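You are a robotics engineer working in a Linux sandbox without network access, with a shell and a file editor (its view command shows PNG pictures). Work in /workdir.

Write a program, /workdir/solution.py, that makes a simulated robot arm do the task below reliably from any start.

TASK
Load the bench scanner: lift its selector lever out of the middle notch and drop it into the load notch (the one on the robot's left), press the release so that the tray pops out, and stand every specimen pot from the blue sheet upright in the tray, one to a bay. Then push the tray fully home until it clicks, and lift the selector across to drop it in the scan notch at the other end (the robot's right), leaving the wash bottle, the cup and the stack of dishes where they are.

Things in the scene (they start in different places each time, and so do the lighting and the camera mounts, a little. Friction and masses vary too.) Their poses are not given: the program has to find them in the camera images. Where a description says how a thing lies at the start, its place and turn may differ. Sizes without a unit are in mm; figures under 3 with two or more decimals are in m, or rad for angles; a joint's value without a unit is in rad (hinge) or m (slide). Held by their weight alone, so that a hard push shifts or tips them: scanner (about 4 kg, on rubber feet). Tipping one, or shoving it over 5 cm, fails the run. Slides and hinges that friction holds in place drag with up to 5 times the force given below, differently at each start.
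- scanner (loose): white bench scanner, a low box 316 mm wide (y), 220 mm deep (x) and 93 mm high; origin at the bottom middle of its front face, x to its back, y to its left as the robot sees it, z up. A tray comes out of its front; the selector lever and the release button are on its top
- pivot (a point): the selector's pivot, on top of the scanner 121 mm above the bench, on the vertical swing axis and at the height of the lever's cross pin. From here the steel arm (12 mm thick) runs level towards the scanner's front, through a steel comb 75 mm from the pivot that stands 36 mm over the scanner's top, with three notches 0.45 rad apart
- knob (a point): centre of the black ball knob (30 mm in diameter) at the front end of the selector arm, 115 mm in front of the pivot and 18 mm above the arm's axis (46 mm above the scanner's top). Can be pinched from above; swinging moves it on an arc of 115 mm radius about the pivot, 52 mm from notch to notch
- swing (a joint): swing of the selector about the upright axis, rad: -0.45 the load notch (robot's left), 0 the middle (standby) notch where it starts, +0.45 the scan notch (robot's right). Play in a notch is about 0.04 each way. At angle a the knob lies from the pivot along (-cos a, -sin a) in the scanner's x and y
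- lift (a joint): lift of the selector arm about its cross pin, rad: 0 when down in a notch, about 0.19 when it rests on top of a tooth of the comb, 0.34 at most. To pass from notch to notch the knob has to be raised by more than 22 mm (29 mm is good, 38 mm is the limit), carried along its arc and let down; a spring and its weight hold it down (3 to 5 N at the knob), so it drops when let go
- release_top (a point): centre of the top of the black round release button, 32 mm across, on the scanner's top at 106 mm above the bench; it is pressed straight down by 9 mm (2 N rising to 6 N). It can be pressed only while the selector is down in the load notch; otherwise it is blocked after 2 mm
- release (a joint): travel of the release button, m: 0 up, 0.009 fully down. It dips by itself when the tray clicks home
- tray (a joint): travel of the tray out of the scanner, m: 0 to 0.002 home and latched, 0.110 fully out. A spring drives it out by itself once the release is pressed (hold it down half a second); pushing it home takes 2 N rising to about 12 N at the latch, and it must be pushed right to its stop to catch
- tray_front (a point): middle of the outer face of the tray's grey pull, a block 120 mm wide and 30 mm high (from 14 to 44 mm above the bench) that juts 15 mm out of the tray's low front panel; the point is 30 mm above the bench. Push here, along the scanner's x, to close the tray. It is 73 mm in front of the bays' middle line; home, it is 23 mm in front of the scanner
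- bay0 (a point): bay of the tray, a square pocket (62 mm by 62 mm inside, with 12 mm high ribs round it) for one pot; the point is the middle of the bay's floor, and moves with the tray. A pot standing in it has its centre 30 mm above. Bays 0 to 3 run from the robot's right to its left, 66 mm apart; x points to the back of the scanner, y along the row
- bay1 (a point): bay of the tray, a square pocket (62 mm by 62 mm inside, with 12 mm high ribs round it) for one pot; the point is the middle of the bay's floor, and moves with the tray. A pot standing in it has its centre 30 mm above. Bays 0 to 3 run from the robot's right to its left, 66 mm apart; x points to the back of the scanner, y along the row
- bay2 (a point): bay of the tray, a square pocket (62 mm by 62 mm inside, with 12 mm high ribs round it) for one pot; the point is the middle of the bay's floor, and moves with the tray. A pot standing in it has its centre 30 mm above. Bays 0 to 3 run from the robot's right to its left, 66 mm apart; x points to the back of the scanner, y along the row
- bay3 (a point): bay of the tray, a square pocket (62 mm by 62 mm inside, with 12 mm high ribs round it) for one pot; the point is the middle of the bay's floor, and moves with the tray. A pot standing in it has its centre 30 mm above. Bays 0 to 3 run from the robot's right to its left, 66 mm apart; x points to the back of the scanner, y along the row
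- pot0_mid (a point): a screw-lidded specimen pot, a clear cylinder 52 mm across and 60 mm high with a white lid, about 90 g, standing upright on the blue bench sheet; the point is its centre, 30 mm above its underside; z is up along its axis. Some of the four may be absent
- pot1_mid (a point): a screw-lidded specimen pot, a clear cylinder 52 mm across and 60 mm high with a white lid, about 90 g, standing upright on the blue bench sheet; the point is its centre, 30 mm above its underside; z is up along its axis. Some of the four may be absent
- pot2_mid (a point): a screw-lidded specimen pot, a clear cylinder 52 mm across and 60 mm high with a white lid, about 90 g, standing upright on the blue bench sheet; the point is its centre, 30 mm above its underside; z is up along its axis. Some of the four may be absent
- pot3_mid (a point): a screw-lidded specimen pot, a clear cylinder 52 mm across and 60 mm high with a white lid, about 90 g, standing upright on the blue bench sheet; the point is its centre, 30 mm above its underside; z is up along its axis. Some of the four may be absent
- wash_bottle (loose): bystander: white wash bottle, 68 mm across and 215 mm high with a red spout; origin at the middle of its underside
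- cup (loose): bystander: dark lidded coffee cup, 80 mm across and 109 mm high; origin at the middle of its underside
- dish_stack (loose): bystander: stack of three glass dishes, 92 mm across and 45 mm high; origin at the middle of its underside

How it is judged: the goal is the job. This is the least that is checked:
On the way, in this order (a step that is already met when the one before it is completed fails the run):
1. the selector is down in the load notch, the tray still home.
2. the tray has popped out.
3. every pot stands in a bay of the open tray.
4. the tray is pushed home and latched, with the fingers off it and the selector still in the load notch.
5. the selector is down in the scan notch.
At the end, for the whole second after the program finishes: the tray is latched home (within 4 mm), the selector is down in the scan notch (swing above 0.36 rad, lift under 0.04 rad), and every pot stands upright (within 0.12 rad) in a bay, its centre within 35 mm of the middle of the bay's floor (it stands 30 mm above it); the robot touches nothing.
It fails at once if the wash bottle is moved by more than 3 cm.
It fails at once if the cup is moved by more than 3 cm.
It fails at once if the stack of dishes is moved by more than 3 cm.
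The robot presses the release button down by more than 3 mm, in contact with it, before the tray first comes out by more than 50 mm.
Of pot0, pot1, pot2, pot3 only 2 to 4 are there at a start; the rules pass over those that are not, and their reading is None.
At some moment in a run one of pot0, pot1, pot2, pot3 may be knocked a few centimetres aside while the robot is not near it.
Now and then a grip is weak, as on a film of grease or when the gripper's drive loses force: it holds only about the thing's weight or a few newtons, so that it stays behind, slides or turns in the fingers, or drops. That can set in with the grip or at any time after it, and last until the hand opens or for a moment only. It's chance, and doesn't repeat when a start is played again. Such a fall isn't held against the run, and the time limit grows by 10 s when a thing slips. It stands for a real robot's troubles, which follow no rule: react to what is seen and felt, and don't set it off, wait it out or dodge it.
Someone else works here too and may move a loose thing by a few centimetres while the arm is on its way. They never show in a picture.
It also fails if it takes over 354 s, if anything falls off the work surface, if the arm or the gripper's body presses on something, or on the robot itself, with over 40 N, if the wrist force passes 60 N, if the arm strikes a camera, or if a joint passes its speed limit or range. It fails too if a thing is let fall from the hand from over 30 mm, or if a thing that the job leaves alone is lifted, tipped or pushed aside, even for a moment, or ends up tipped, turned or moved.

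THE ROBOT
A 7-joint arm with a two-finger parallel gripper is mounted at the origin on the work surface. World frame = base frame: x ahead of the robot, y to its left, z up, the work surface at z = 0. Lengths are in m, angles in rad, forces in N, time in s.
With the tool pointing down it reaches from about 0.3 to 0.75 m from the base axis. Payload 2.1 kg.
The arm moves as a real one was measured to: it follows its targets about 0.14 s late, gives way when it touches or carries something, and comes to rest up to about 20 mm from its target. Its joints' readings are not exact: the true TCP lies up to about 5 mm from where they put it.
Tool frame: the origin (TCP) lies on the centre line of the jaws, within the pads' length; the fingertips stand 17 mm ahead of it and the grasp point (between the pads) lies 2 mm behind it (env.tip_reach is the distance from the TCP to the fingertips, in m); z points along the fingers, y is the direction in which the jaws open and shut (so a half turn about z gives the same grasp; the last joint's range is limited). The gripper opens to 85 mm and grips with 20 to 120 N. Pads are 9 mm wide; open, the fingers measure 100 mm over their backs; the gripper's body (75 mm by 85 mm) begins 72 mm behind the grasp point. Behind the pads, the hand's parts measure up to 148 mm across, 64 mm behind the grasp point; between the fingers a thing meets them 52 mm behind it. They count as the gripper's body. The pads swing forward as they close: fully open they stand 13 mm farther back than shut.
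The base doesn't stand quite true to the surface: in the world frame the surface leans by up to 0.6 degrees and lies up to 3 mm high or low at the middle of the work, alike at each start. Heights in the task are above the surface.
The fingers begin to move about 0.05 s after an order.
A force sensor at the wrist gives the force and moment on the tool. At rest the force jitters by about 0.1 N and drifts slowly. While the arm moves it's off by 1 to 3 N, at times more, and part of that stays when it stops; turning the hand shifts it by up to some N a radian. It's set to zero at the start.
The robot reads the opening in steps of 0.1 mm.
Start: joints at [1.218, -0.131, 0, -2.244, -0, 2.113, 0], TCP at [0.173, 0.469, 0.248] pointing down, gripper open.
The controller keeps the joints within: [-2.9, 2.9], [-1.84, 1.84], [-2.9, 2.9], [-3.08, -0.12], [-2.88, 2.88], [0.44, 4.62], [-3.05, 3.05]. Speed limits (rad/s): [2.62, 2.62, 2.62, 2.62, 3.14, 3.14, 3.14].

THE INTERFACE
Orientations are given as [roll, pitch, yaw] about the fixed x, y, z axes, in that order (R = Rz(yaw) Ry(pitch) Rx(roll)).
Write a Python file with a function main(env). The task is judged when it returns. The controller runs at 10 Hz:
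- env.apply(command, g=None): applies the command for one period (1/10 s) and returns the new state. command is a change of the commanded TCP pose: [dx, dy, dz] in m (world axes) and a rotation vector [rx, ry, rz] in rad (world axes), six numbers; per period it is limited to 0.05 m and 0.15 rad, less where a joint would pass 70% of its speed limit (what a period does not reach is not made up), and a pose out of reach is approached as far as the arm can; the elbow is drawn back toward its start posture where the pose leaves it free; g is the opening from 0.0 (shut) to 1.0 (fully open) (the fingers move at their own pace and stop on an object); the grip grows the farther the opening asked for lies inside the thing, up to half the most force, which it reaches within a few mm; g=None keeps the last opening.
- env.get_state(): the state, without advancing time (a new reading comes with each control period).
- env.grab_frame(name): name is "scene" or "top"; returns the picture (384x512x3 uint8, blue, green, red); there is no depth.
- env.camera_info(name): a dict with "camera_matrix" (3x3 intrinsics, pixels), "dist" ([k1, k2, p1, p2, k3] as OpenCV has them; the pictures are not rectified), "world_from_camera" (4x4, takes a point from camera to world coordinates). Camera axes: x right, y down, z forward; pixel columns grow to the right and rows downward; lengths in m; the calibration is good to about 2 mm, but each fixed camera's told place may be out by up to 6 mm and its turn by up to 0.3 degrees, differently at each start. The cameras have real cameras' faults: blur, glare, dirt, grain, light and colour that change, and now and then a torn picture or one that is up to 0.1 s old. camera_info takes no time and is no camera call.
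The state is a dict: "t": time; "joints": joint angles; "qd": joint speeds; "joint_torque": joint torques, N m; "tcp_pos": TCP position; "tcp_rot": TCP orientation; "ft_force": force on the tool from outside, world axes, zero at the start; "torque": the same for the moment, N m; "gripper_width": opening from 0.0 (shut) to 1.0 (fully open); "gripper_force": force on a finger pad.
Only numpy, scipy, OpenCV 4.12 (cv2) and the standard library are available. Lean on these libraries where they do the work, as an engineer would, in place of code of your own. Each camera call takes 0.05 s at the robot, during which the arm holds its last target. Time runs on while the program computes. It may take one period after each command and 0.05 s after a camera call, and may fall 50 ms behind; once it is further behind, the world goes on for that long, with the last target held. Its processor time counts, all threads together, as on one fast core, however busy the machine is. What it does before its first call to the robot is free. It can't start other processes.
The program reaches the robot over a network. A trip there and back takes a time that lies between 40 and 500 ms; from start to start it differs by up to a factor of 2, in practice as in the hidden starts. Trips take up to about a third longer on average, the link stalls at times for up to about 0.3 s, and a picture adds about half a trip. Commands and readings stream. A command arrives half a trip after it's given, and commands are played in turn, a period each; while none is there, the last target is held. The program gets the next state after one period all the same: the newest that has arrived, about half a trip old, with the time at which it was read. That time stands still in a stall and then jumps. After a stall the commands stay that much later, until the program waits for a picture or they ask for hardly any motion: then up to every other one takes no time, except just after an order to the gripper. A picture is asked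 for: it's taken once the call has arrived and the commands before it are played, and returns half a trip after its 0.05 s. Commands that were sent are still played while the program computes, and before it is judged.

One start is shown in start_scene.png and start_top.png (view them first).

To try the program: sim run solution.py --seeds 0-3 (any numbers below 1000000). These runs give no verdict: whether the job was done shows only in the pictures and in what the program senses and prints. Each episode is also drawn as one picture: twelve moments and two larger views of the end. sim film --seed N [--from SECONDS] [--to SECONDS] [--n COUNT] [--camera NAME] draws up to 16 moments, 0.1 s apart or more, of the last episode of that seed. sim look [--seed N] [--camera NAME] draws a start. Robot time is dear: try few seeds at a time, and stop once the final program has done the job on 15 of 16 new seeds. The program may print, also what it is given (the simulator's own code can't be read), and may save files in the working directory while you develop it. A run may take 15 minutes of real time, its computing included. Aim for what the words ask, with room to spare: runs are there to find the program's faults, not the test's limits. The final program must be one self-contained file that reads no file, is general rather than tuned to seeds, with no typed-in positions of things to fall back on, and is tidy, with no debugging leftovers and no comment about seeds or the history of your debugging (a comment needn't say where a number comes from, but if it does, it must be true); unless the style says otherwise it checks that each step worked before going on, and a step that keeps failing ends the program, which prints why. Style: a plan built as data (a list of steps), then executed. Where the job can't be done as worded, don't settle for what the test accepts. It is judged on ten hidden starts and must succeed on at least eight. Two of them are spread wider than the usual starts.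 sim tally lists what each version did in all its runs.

View /workdir/start_scene.png

View /workdir/start_top.png

```bash
cd /workdir; ls -la; sim --help; sim run --help; sim look --help; sim film --help; nproc; python3 -c "import cv2,scipy,numpy;print(cv2.__version__,scipy.__version__,numpy.__version__)"
```

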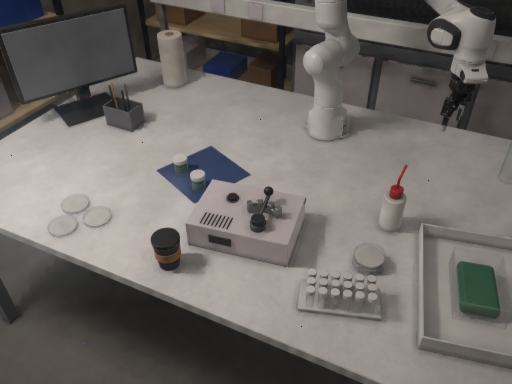

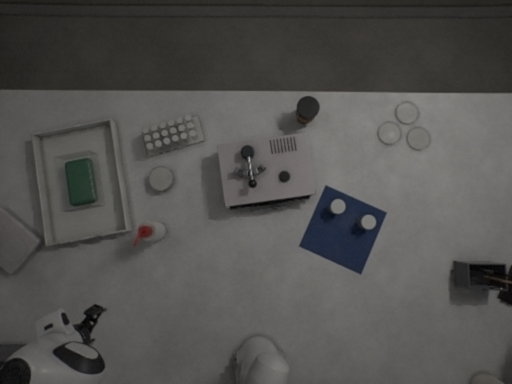

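```text
total 400
drwxr-xr-x  3 agent agent   4096 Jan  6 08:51 .
drwxr-xr-x 23 root  root    4096 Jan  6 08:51 ..
drwxr-xr-x  2 agent agent   4096 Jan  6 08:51 pics
-rw-r--r--  1 agent agent 200713 Jan  1  1970 start_scene.png
-rw-r--r--  1 agent agent 188963 Jan  1  1970 start_top.png
usage: sim [-h] {run,look,film,tally} ...

positional arguments:
  {run,look,film,tally}

options:
  -h, --help            show this help message and exit
usage: sim run [-h] [--seeds SEEDS] [--film] program

positional arguments:
  program

options:
  -h, --help     show this help message and exit
  --seeds SEEDS
  --film
usage: sim look [-h] [--seed SEED] [--camera CAMERA]

options:
  -h, --help       show this help message and exit
  --seed SEED
  --camera CAMERA
usage: sim film [-h] [--seed SEED] [--from START] [--to STOP] [--n N]
                [--camera CAMERA]

options:
  -h, --help       show this help message and exit
  --seed SEED
  --from START
  --to STOP
  --n N
  --camera CAMERA
4
4.12.0 1.16.1 2.3.5
```

```bash
cd /workdir; mkdir -p data; cat > cap.py <<'E'
import numpy as np, cv2, pickle, time, os
def main(env):
    d={'info':{n:env.camera_info(n) for n in('scene','top')},'state':env.get_state()}
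    d['img']={n:[env.grab_frame(n) for i in range(4)] for n in('scene','top')}
    k=len(os.listdir('/workdir/data'))
    pickle.dump(d,open('/workdir/data/cap%02d_%d.pkl'%(k,os.getpid()),'wb'))
    print(k,d['info'],env.get_state(),env.tip_reach,[a for a in dir(env) if a[0]!='_'])
E
time sim run cap.py --seeds 0-1; ls data pics
```

```text
seed 0: ran (3.98 s)
  peaks (forces smoothed over 0.04 s; joint_speed as a share of its limit): {'wrist_N': 0.02, 'joint_speed': 0.0}
  printed:
    0 {'scene': {'camera_matrix': array([[483.6 ,   0.  , 265.66],
           [  0.  , 483.6 , 191.1 ],
           [  0.  ,   0.  ,   1.  ]]), 'dist': array([0.0327, 0.    , 0.    , 0.    , 0.    ]), 'world_from_camera': array([[-0.413528  ,  0.58652456, -0.69640759,  1.65830336],
           [ 0.91040239,  0.27705744, -0.30725668,  0.46015094],
           [ 0.01273131, -0.76107037, -0.64854437,  1.09577481],
           [ 0.        ,  0.        ,  0.        ,  1.        ]])}, 'top': {'camera_matrix': array([[350.67733333,   0.        , 255.5       ],
           [  0.        , 350.67733333, 191.5       ],
           [  0.        ,   0.        ,   1.        ]]), 'dist': array([-0.05,  0.06,  0.  ,  0.  ,  0.  ]), 'world_from_camera': array([[ 0.01104937, -0.99393929,  0.10937364,  0.46262743],
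           [-0.9999266 , -0.01043925,  0.00614939, -0.01869378],
           [-0.00497035, -0.10943356, -0.99398169,  1.29110371],
           [ 0.        ,  0.        ,  0.        ,  1.        ]])}} {'t': 2.5833, 'joints': array([ 1.21800059e+00, -1.31384974e-01,  1.13523757e-06, -2.24468859e+00,
           -5.70551854e-07,  2.11248186e+00,  9.37777595e-07]), 'qd': array([ 0.00011566, -0.00046472,  0.00011487,  0.00012807, -0.0006795 ,
           -0.00019129,  0.00061637]), 'joint_torque': array([ -0.09058625, -26.4270472 ,  -0.2004715 ,  23.27423459,
             0.73687236,   2.48194387,  -0.07149797]), 'tcp_pos': array([0.17262859, 0.46884589, 0.2479874 ]), 'tcp_rot': array([3.14159202e+00, 8.21761750e-04, 1.21800107e+00]), 'ft_force': array([ 0.12785921,  0.07556915, -0.10096324]), 'torque': array([-0.00235667,  0.00259005, -0.00098367]), 'gripper_force': 0.0, 'gripper_width': 0.999344262295082} 0.017 ['Unreachable', 'apply', 'camera_info', 'get_state', 'grab_frame', 'tip_reach']
seed 1: ran (4.14 s)
  peaks (forces smoothed over 0.04 s; joint_speed as a share of its limit): {'wrist_N': 0.02, 'joint_speed': 0.0}
  printed:
    1 {'scene': {'camera_matrix': array([[483.6 ,   0.  , 265.66],
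           [  0.  , 483.6 , 191.1 ],
           [  0.  ,   0.  ,   1.  ]]), 'dist': array([0.0327, 0.    , 0.    , 0.    , 0.    ]), 'world_from_camera': array([[-0.42640238,  0.60230911, -0.67483683,  1.64245525],
           [ 0.90447243,  0.27523739, -0.32584352,  0.48089664],
           [-0.0105182 , -0.74931176, -0.66213386,  1.0963433 ],
           [ 0.        ,  0.        ,  0.        ,  1.        ]])}, 'top': {'camera_matrix': array([[350.67733333,   0.        , 255.5       ],
           [  0.        , 350.67733333, 191.5       ],
           [  0.        ,   0.        ,   1.        ]]), 'dist': array([-0.05,  0.06,  0.  ,  0.  ,  0.  ]), 'world_from_camera': array([[ 0.01430633, -0.9934806 ,  0.11310009,  0.46194958],
           [-0.99969779, -0.01647319, -0.01824745,  0.00206719],
           [ 0.01999161, -0.11280486, -0.99341603,  1.27309027],
           [ 0.        ,  0.        ,  0.        ,  1.        ]])}} {'t': 2.75, 'joints': array([ 1.21800284e+00, -1.31387453e-01, -1.87143672e-06, -2.24468991e+00,
           -7.47805691e-07,  2.11248320e+00, -8.48854581e-08]), 'qd': array([ 1.73902573e-04, -7.84195962e-04,  9.97157520e-05,  4.52930507e-04,
            3.77434896e-04, -4.13264846e-04, -4.19427613e-05]), 'joint_torque': array([-1.76581348e-02, -2.64705043e+01, -3.28139383e-01,  2.32850133e+01,
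            6.04353634e-01,  2.36637821e+00, -6.02580244e-02]), 'tcp_pos': array([0.17262895, 0.46884581, 0.24798815]), 'tcp_rot': array([3.14159226e+00, 8.19261245e-04, 1.21800146e+00]), 'ft_force': array([0.06590207, 0.01331218, 0.01405107]), 'torque': array([-0.00234253, -0.00145587, -0.000951  ]), 'gripper_force': 0.0, 'gripper_width': 0.999344262295082} 0.017 ['Unreachable', 'apply', 'camera_info', 'get_state', 'grab_frame', 'tip_reach']
2 run
data:
cap00_868.pkl
cap01_869.pkl

pics:

real	0m6.518s
user	0m0.020s
sys	0m0.008s
```

```bash
cd /workdir; sed -i 's/^    print.*//' cap.py; sim run cap.py --seeds 2-15 | grep -c ran; ls data pics; cat > mont.py <<'E'
import pickle,glob,cv2,numpy as np
fs=sorted(glob.glob('data/cap*'))
D=[pickle.load(open(f,'rb')) for f in fs]
for n in('top','scene'):
    ims=[d['img'][n][0] for d in D]
    cv2.imwrite(f'm_{n}.png',np.vstack([np.hstack(ims[i:i+4]) for i in range(0,16,4)]))
E
python3 mont.py
```

View /workdir/m_top.png

View /workdir/m_scene.png

```text
14
data:
cap00_868.pkl
cap01_869.pkl
cap02_1762.pkl
cap03_1764.pkl
cap04_1761.pkl
cap05_1760.pkl
cap06_3541.pkl
cap07_3550.pkl
cap08_3544.pkl
cap09_3547.pkl
cap10_5329.pkl
cap11_5330.pkl
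cap12_5335.pkl
cap13_5338.pkl
cap14_6910.pkl
cap15_6963.pkl

pics:
```

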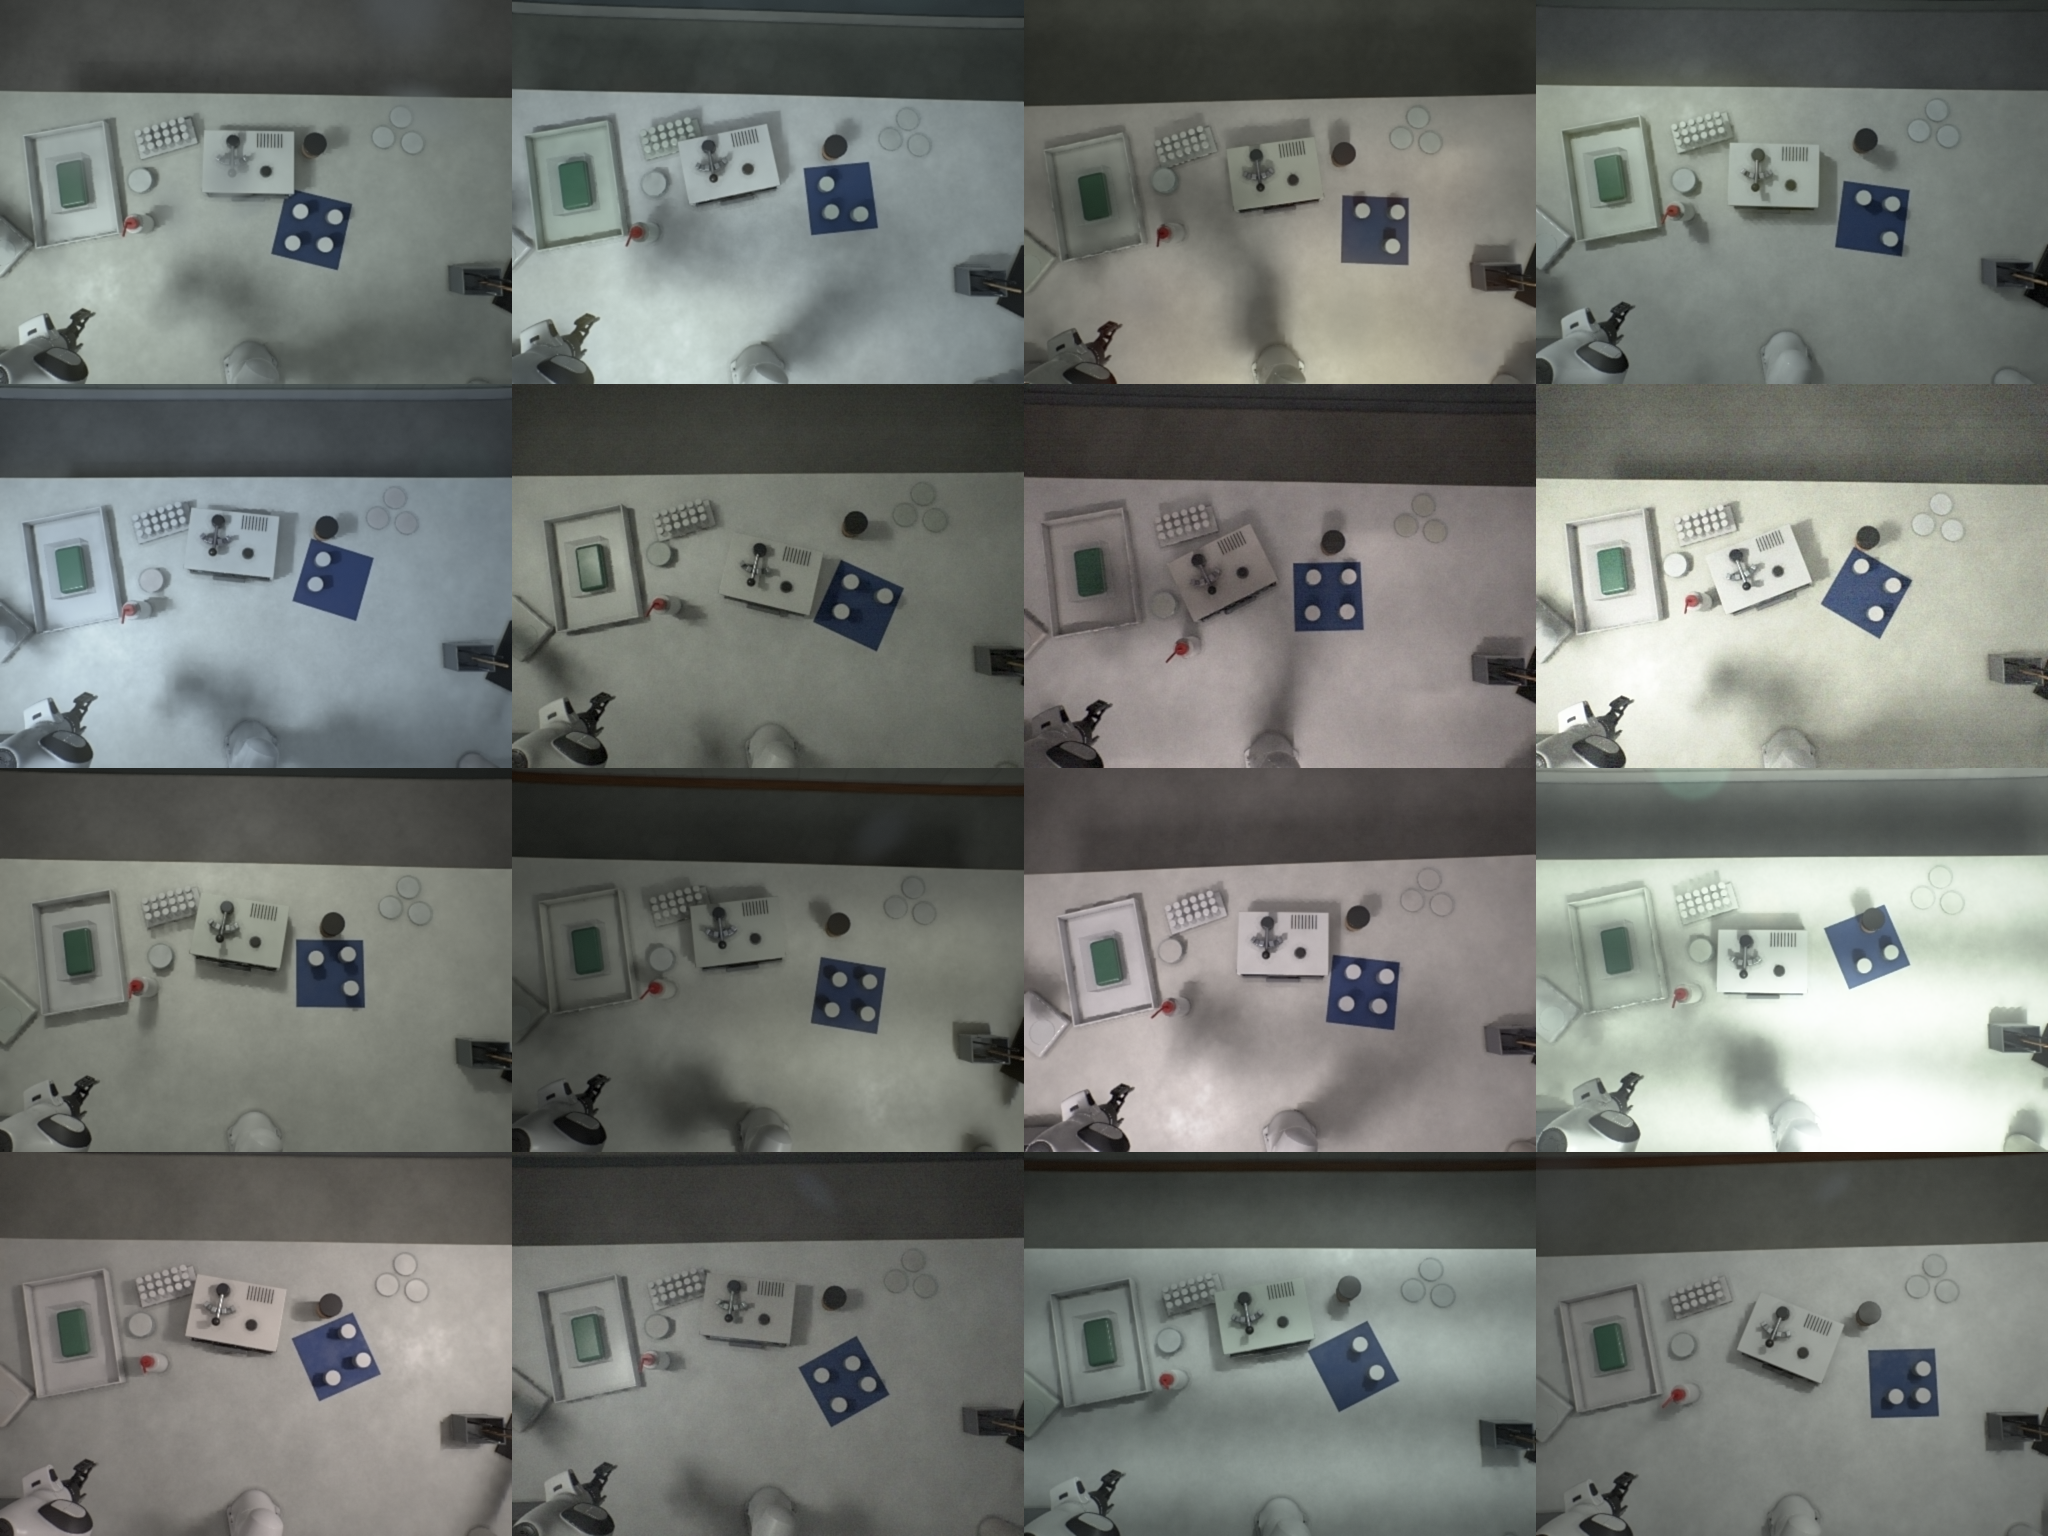

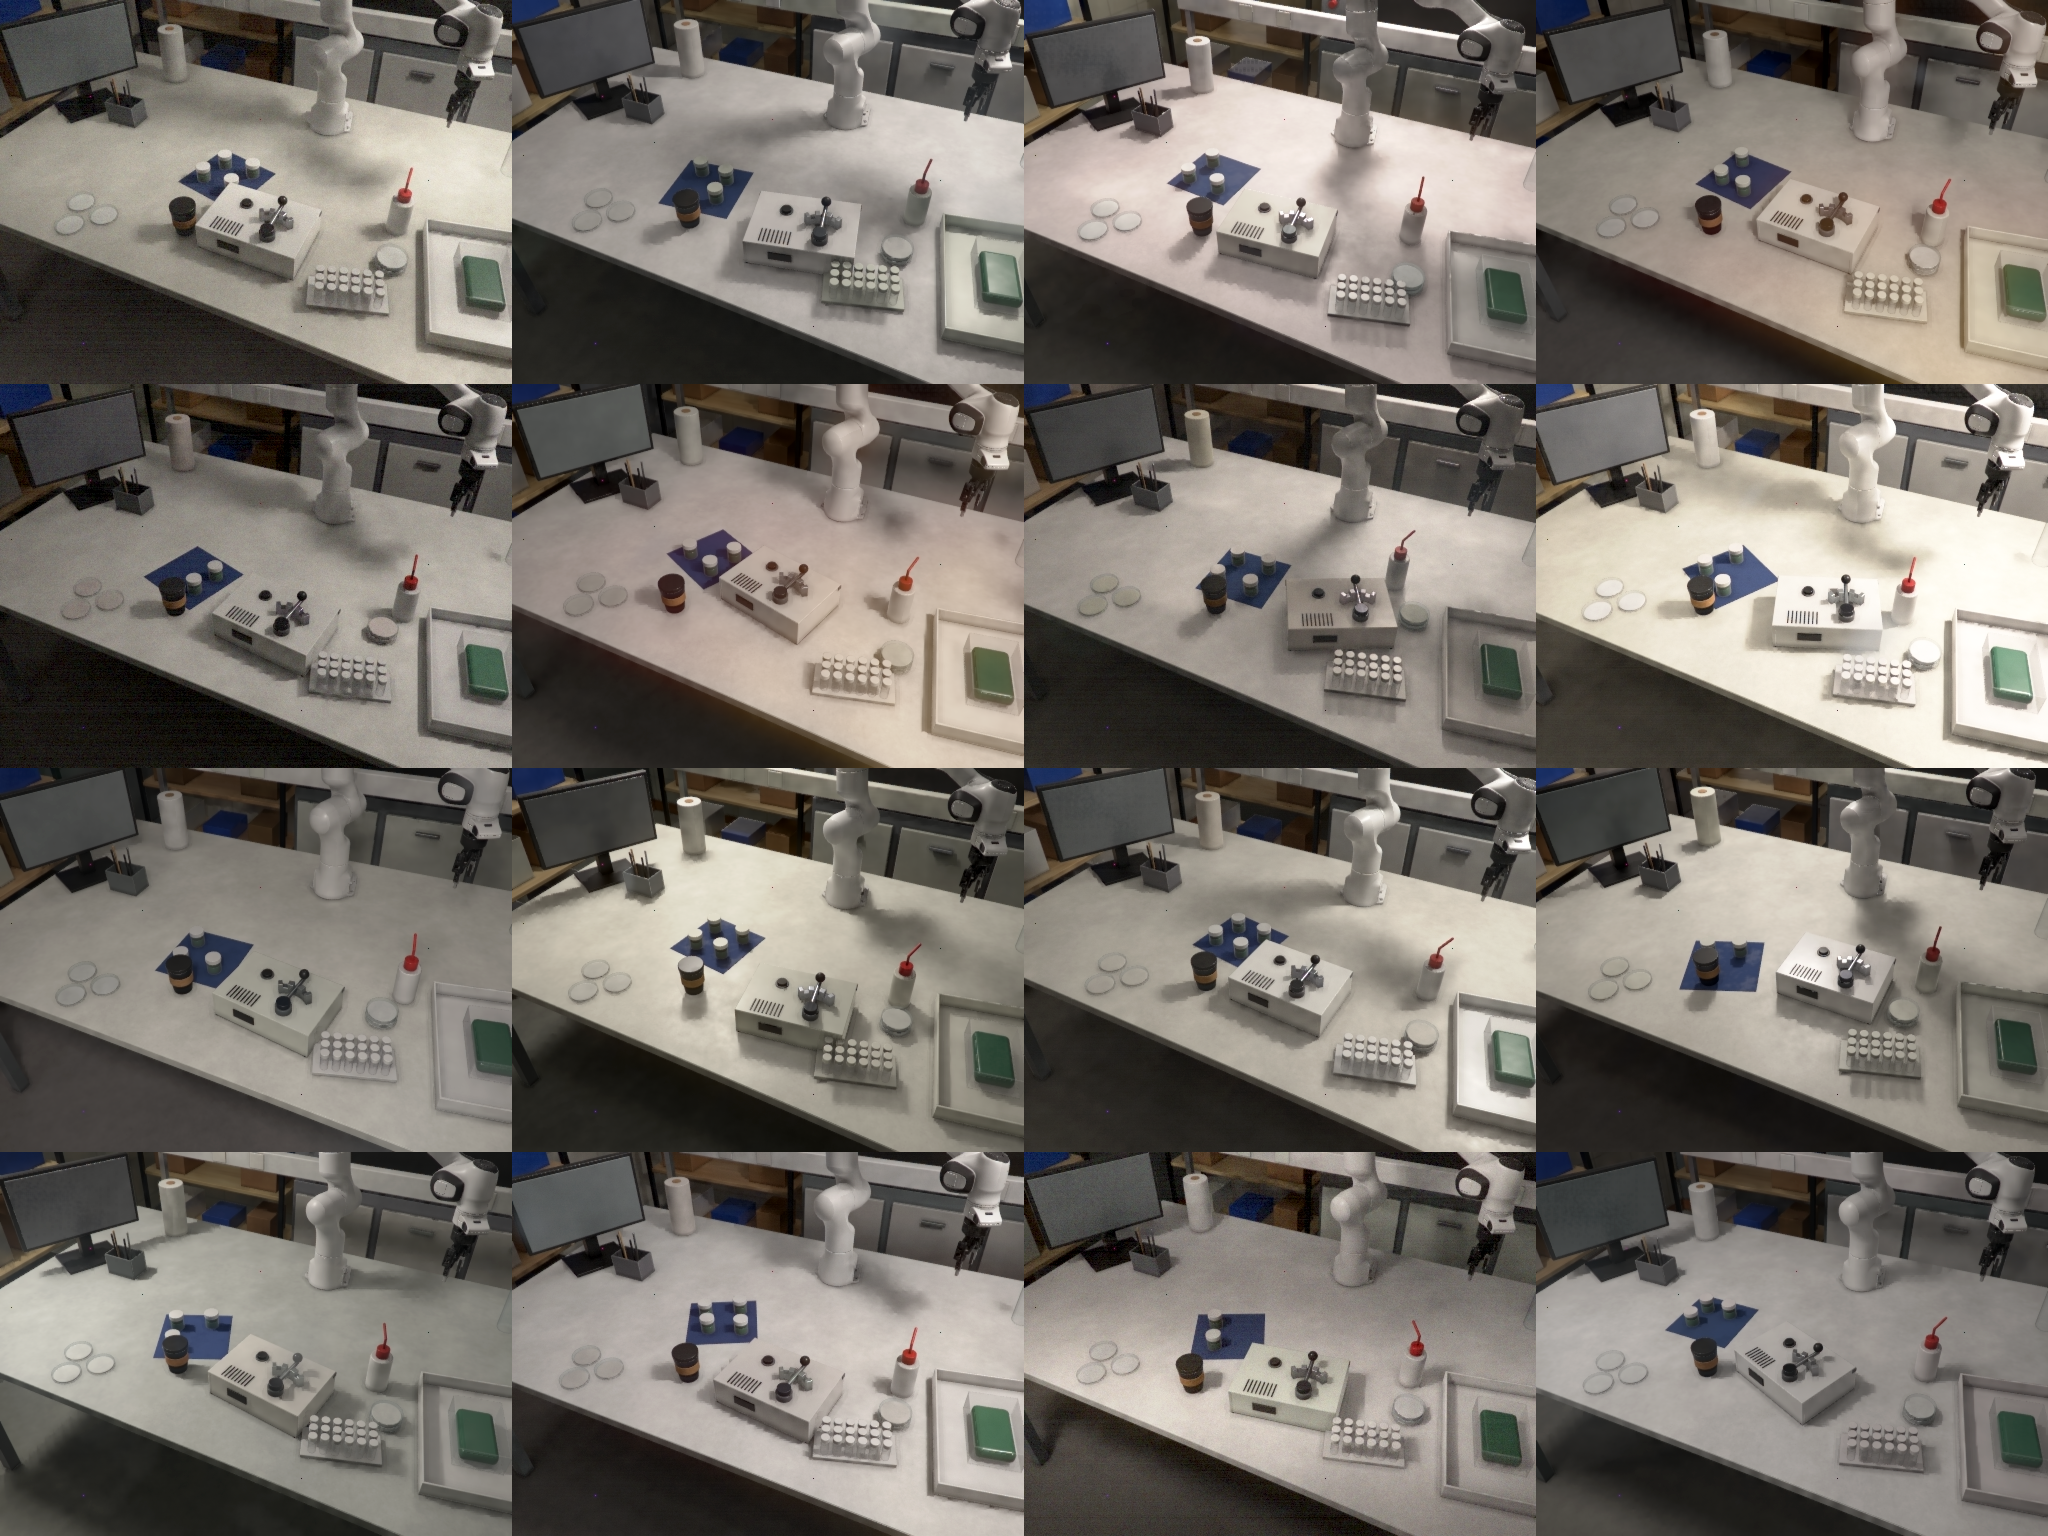

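```bash
cd /workdir; cat > zoom.py <<'E'
import pickle,glob,cv2,numpy as np
fs=sorted(glob.glob('data/cap*'))
D=[pickle.load(open(f,'rb')) for f in fs]
o=[]
for i in (10,3):
    t=np.mean(D[i]['img']['top'],0)[110:260,190:400]; s=np.mean(D[i]['img']['scene'],0)[135:285,150:360]
    o.append(np.hstack([cv2.resize(x*(230/x.max()),None,fx=4.5,fy=4.5,interpolation=cv2.INTER_CUBIC) for x in(t,s)]))
cv2.imwrite('z.png',np.vstack(o))
for d in D: print(d['info']['top']['world_from_camera'][:3,3],d['info']['scene']['world_from_camera'][:3,3])
E
python3 zoom.py
```

View /workdir/z.png

```text
[ 0.46262743 -0.01869378  1.29110371] [1.65830336 0.46015094 1.09577481]
[0.46194958 0.00206719 1.27309027] [1.64245525 0.48089664 1.0963433 ]
[ 0.47744178 -0.02596052  1.29601531] [1.67297648 0.4762004  1.0859181 ]
[ 0.48924036 -0.03155889  1.30606361] [1.64799106 0.4869923  1.09004401]
[ 0.46589401 -0.01831368  1.3041324 ] [1.67047885 0.47978711 1.09199644]
[ 0.45977096 -0.02659704  1.27420605] [1.63081331 0.4864143  1.09048126]
[ 0.45759552 -0.01397201  1.27121198] [1.66036926 0.48808759 1.10086381]
[ 0.47672319 -0.02380904  1.28984898] [1.62952365 0.48018776 1.09922278]
[ 0.44823836 -0.01851231  1.28089147] [1.63149344 0.46844255 1.07222255]
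[ 0.46234199 -0.00474479  1.30673228] [1.65751468 0.49871087 1.08942229]
[ 0.45834074 -0.02573309  1.29378563] [1.66904251 0.4735342  1.07332834]
[ 0.47537028 -0.01859702  1.30930843] [1.63979557 0.47555257 1.10515054]
[ 0.47043702 -0.00620532  1.27819852] [1.66877208 0.49118029 1.0761914 ]
[ 0.48608944 -0.00819746  1.30204245] [1.63072821 0.49255814 1.07298014]
[ 0.49118821 -0.00350938  1.28213205] [1.6326898  0.49862064 1.10903736]
[ 0.49169223 -0.03039866  1.30008671] [1.63986357 0.47082293 1.06605581]
[ WARN:0@0.116] global loadsave.cpp:1063 imwrite_ Unsupported depth image for selected encoder is fallbacked to CV_8U.
```

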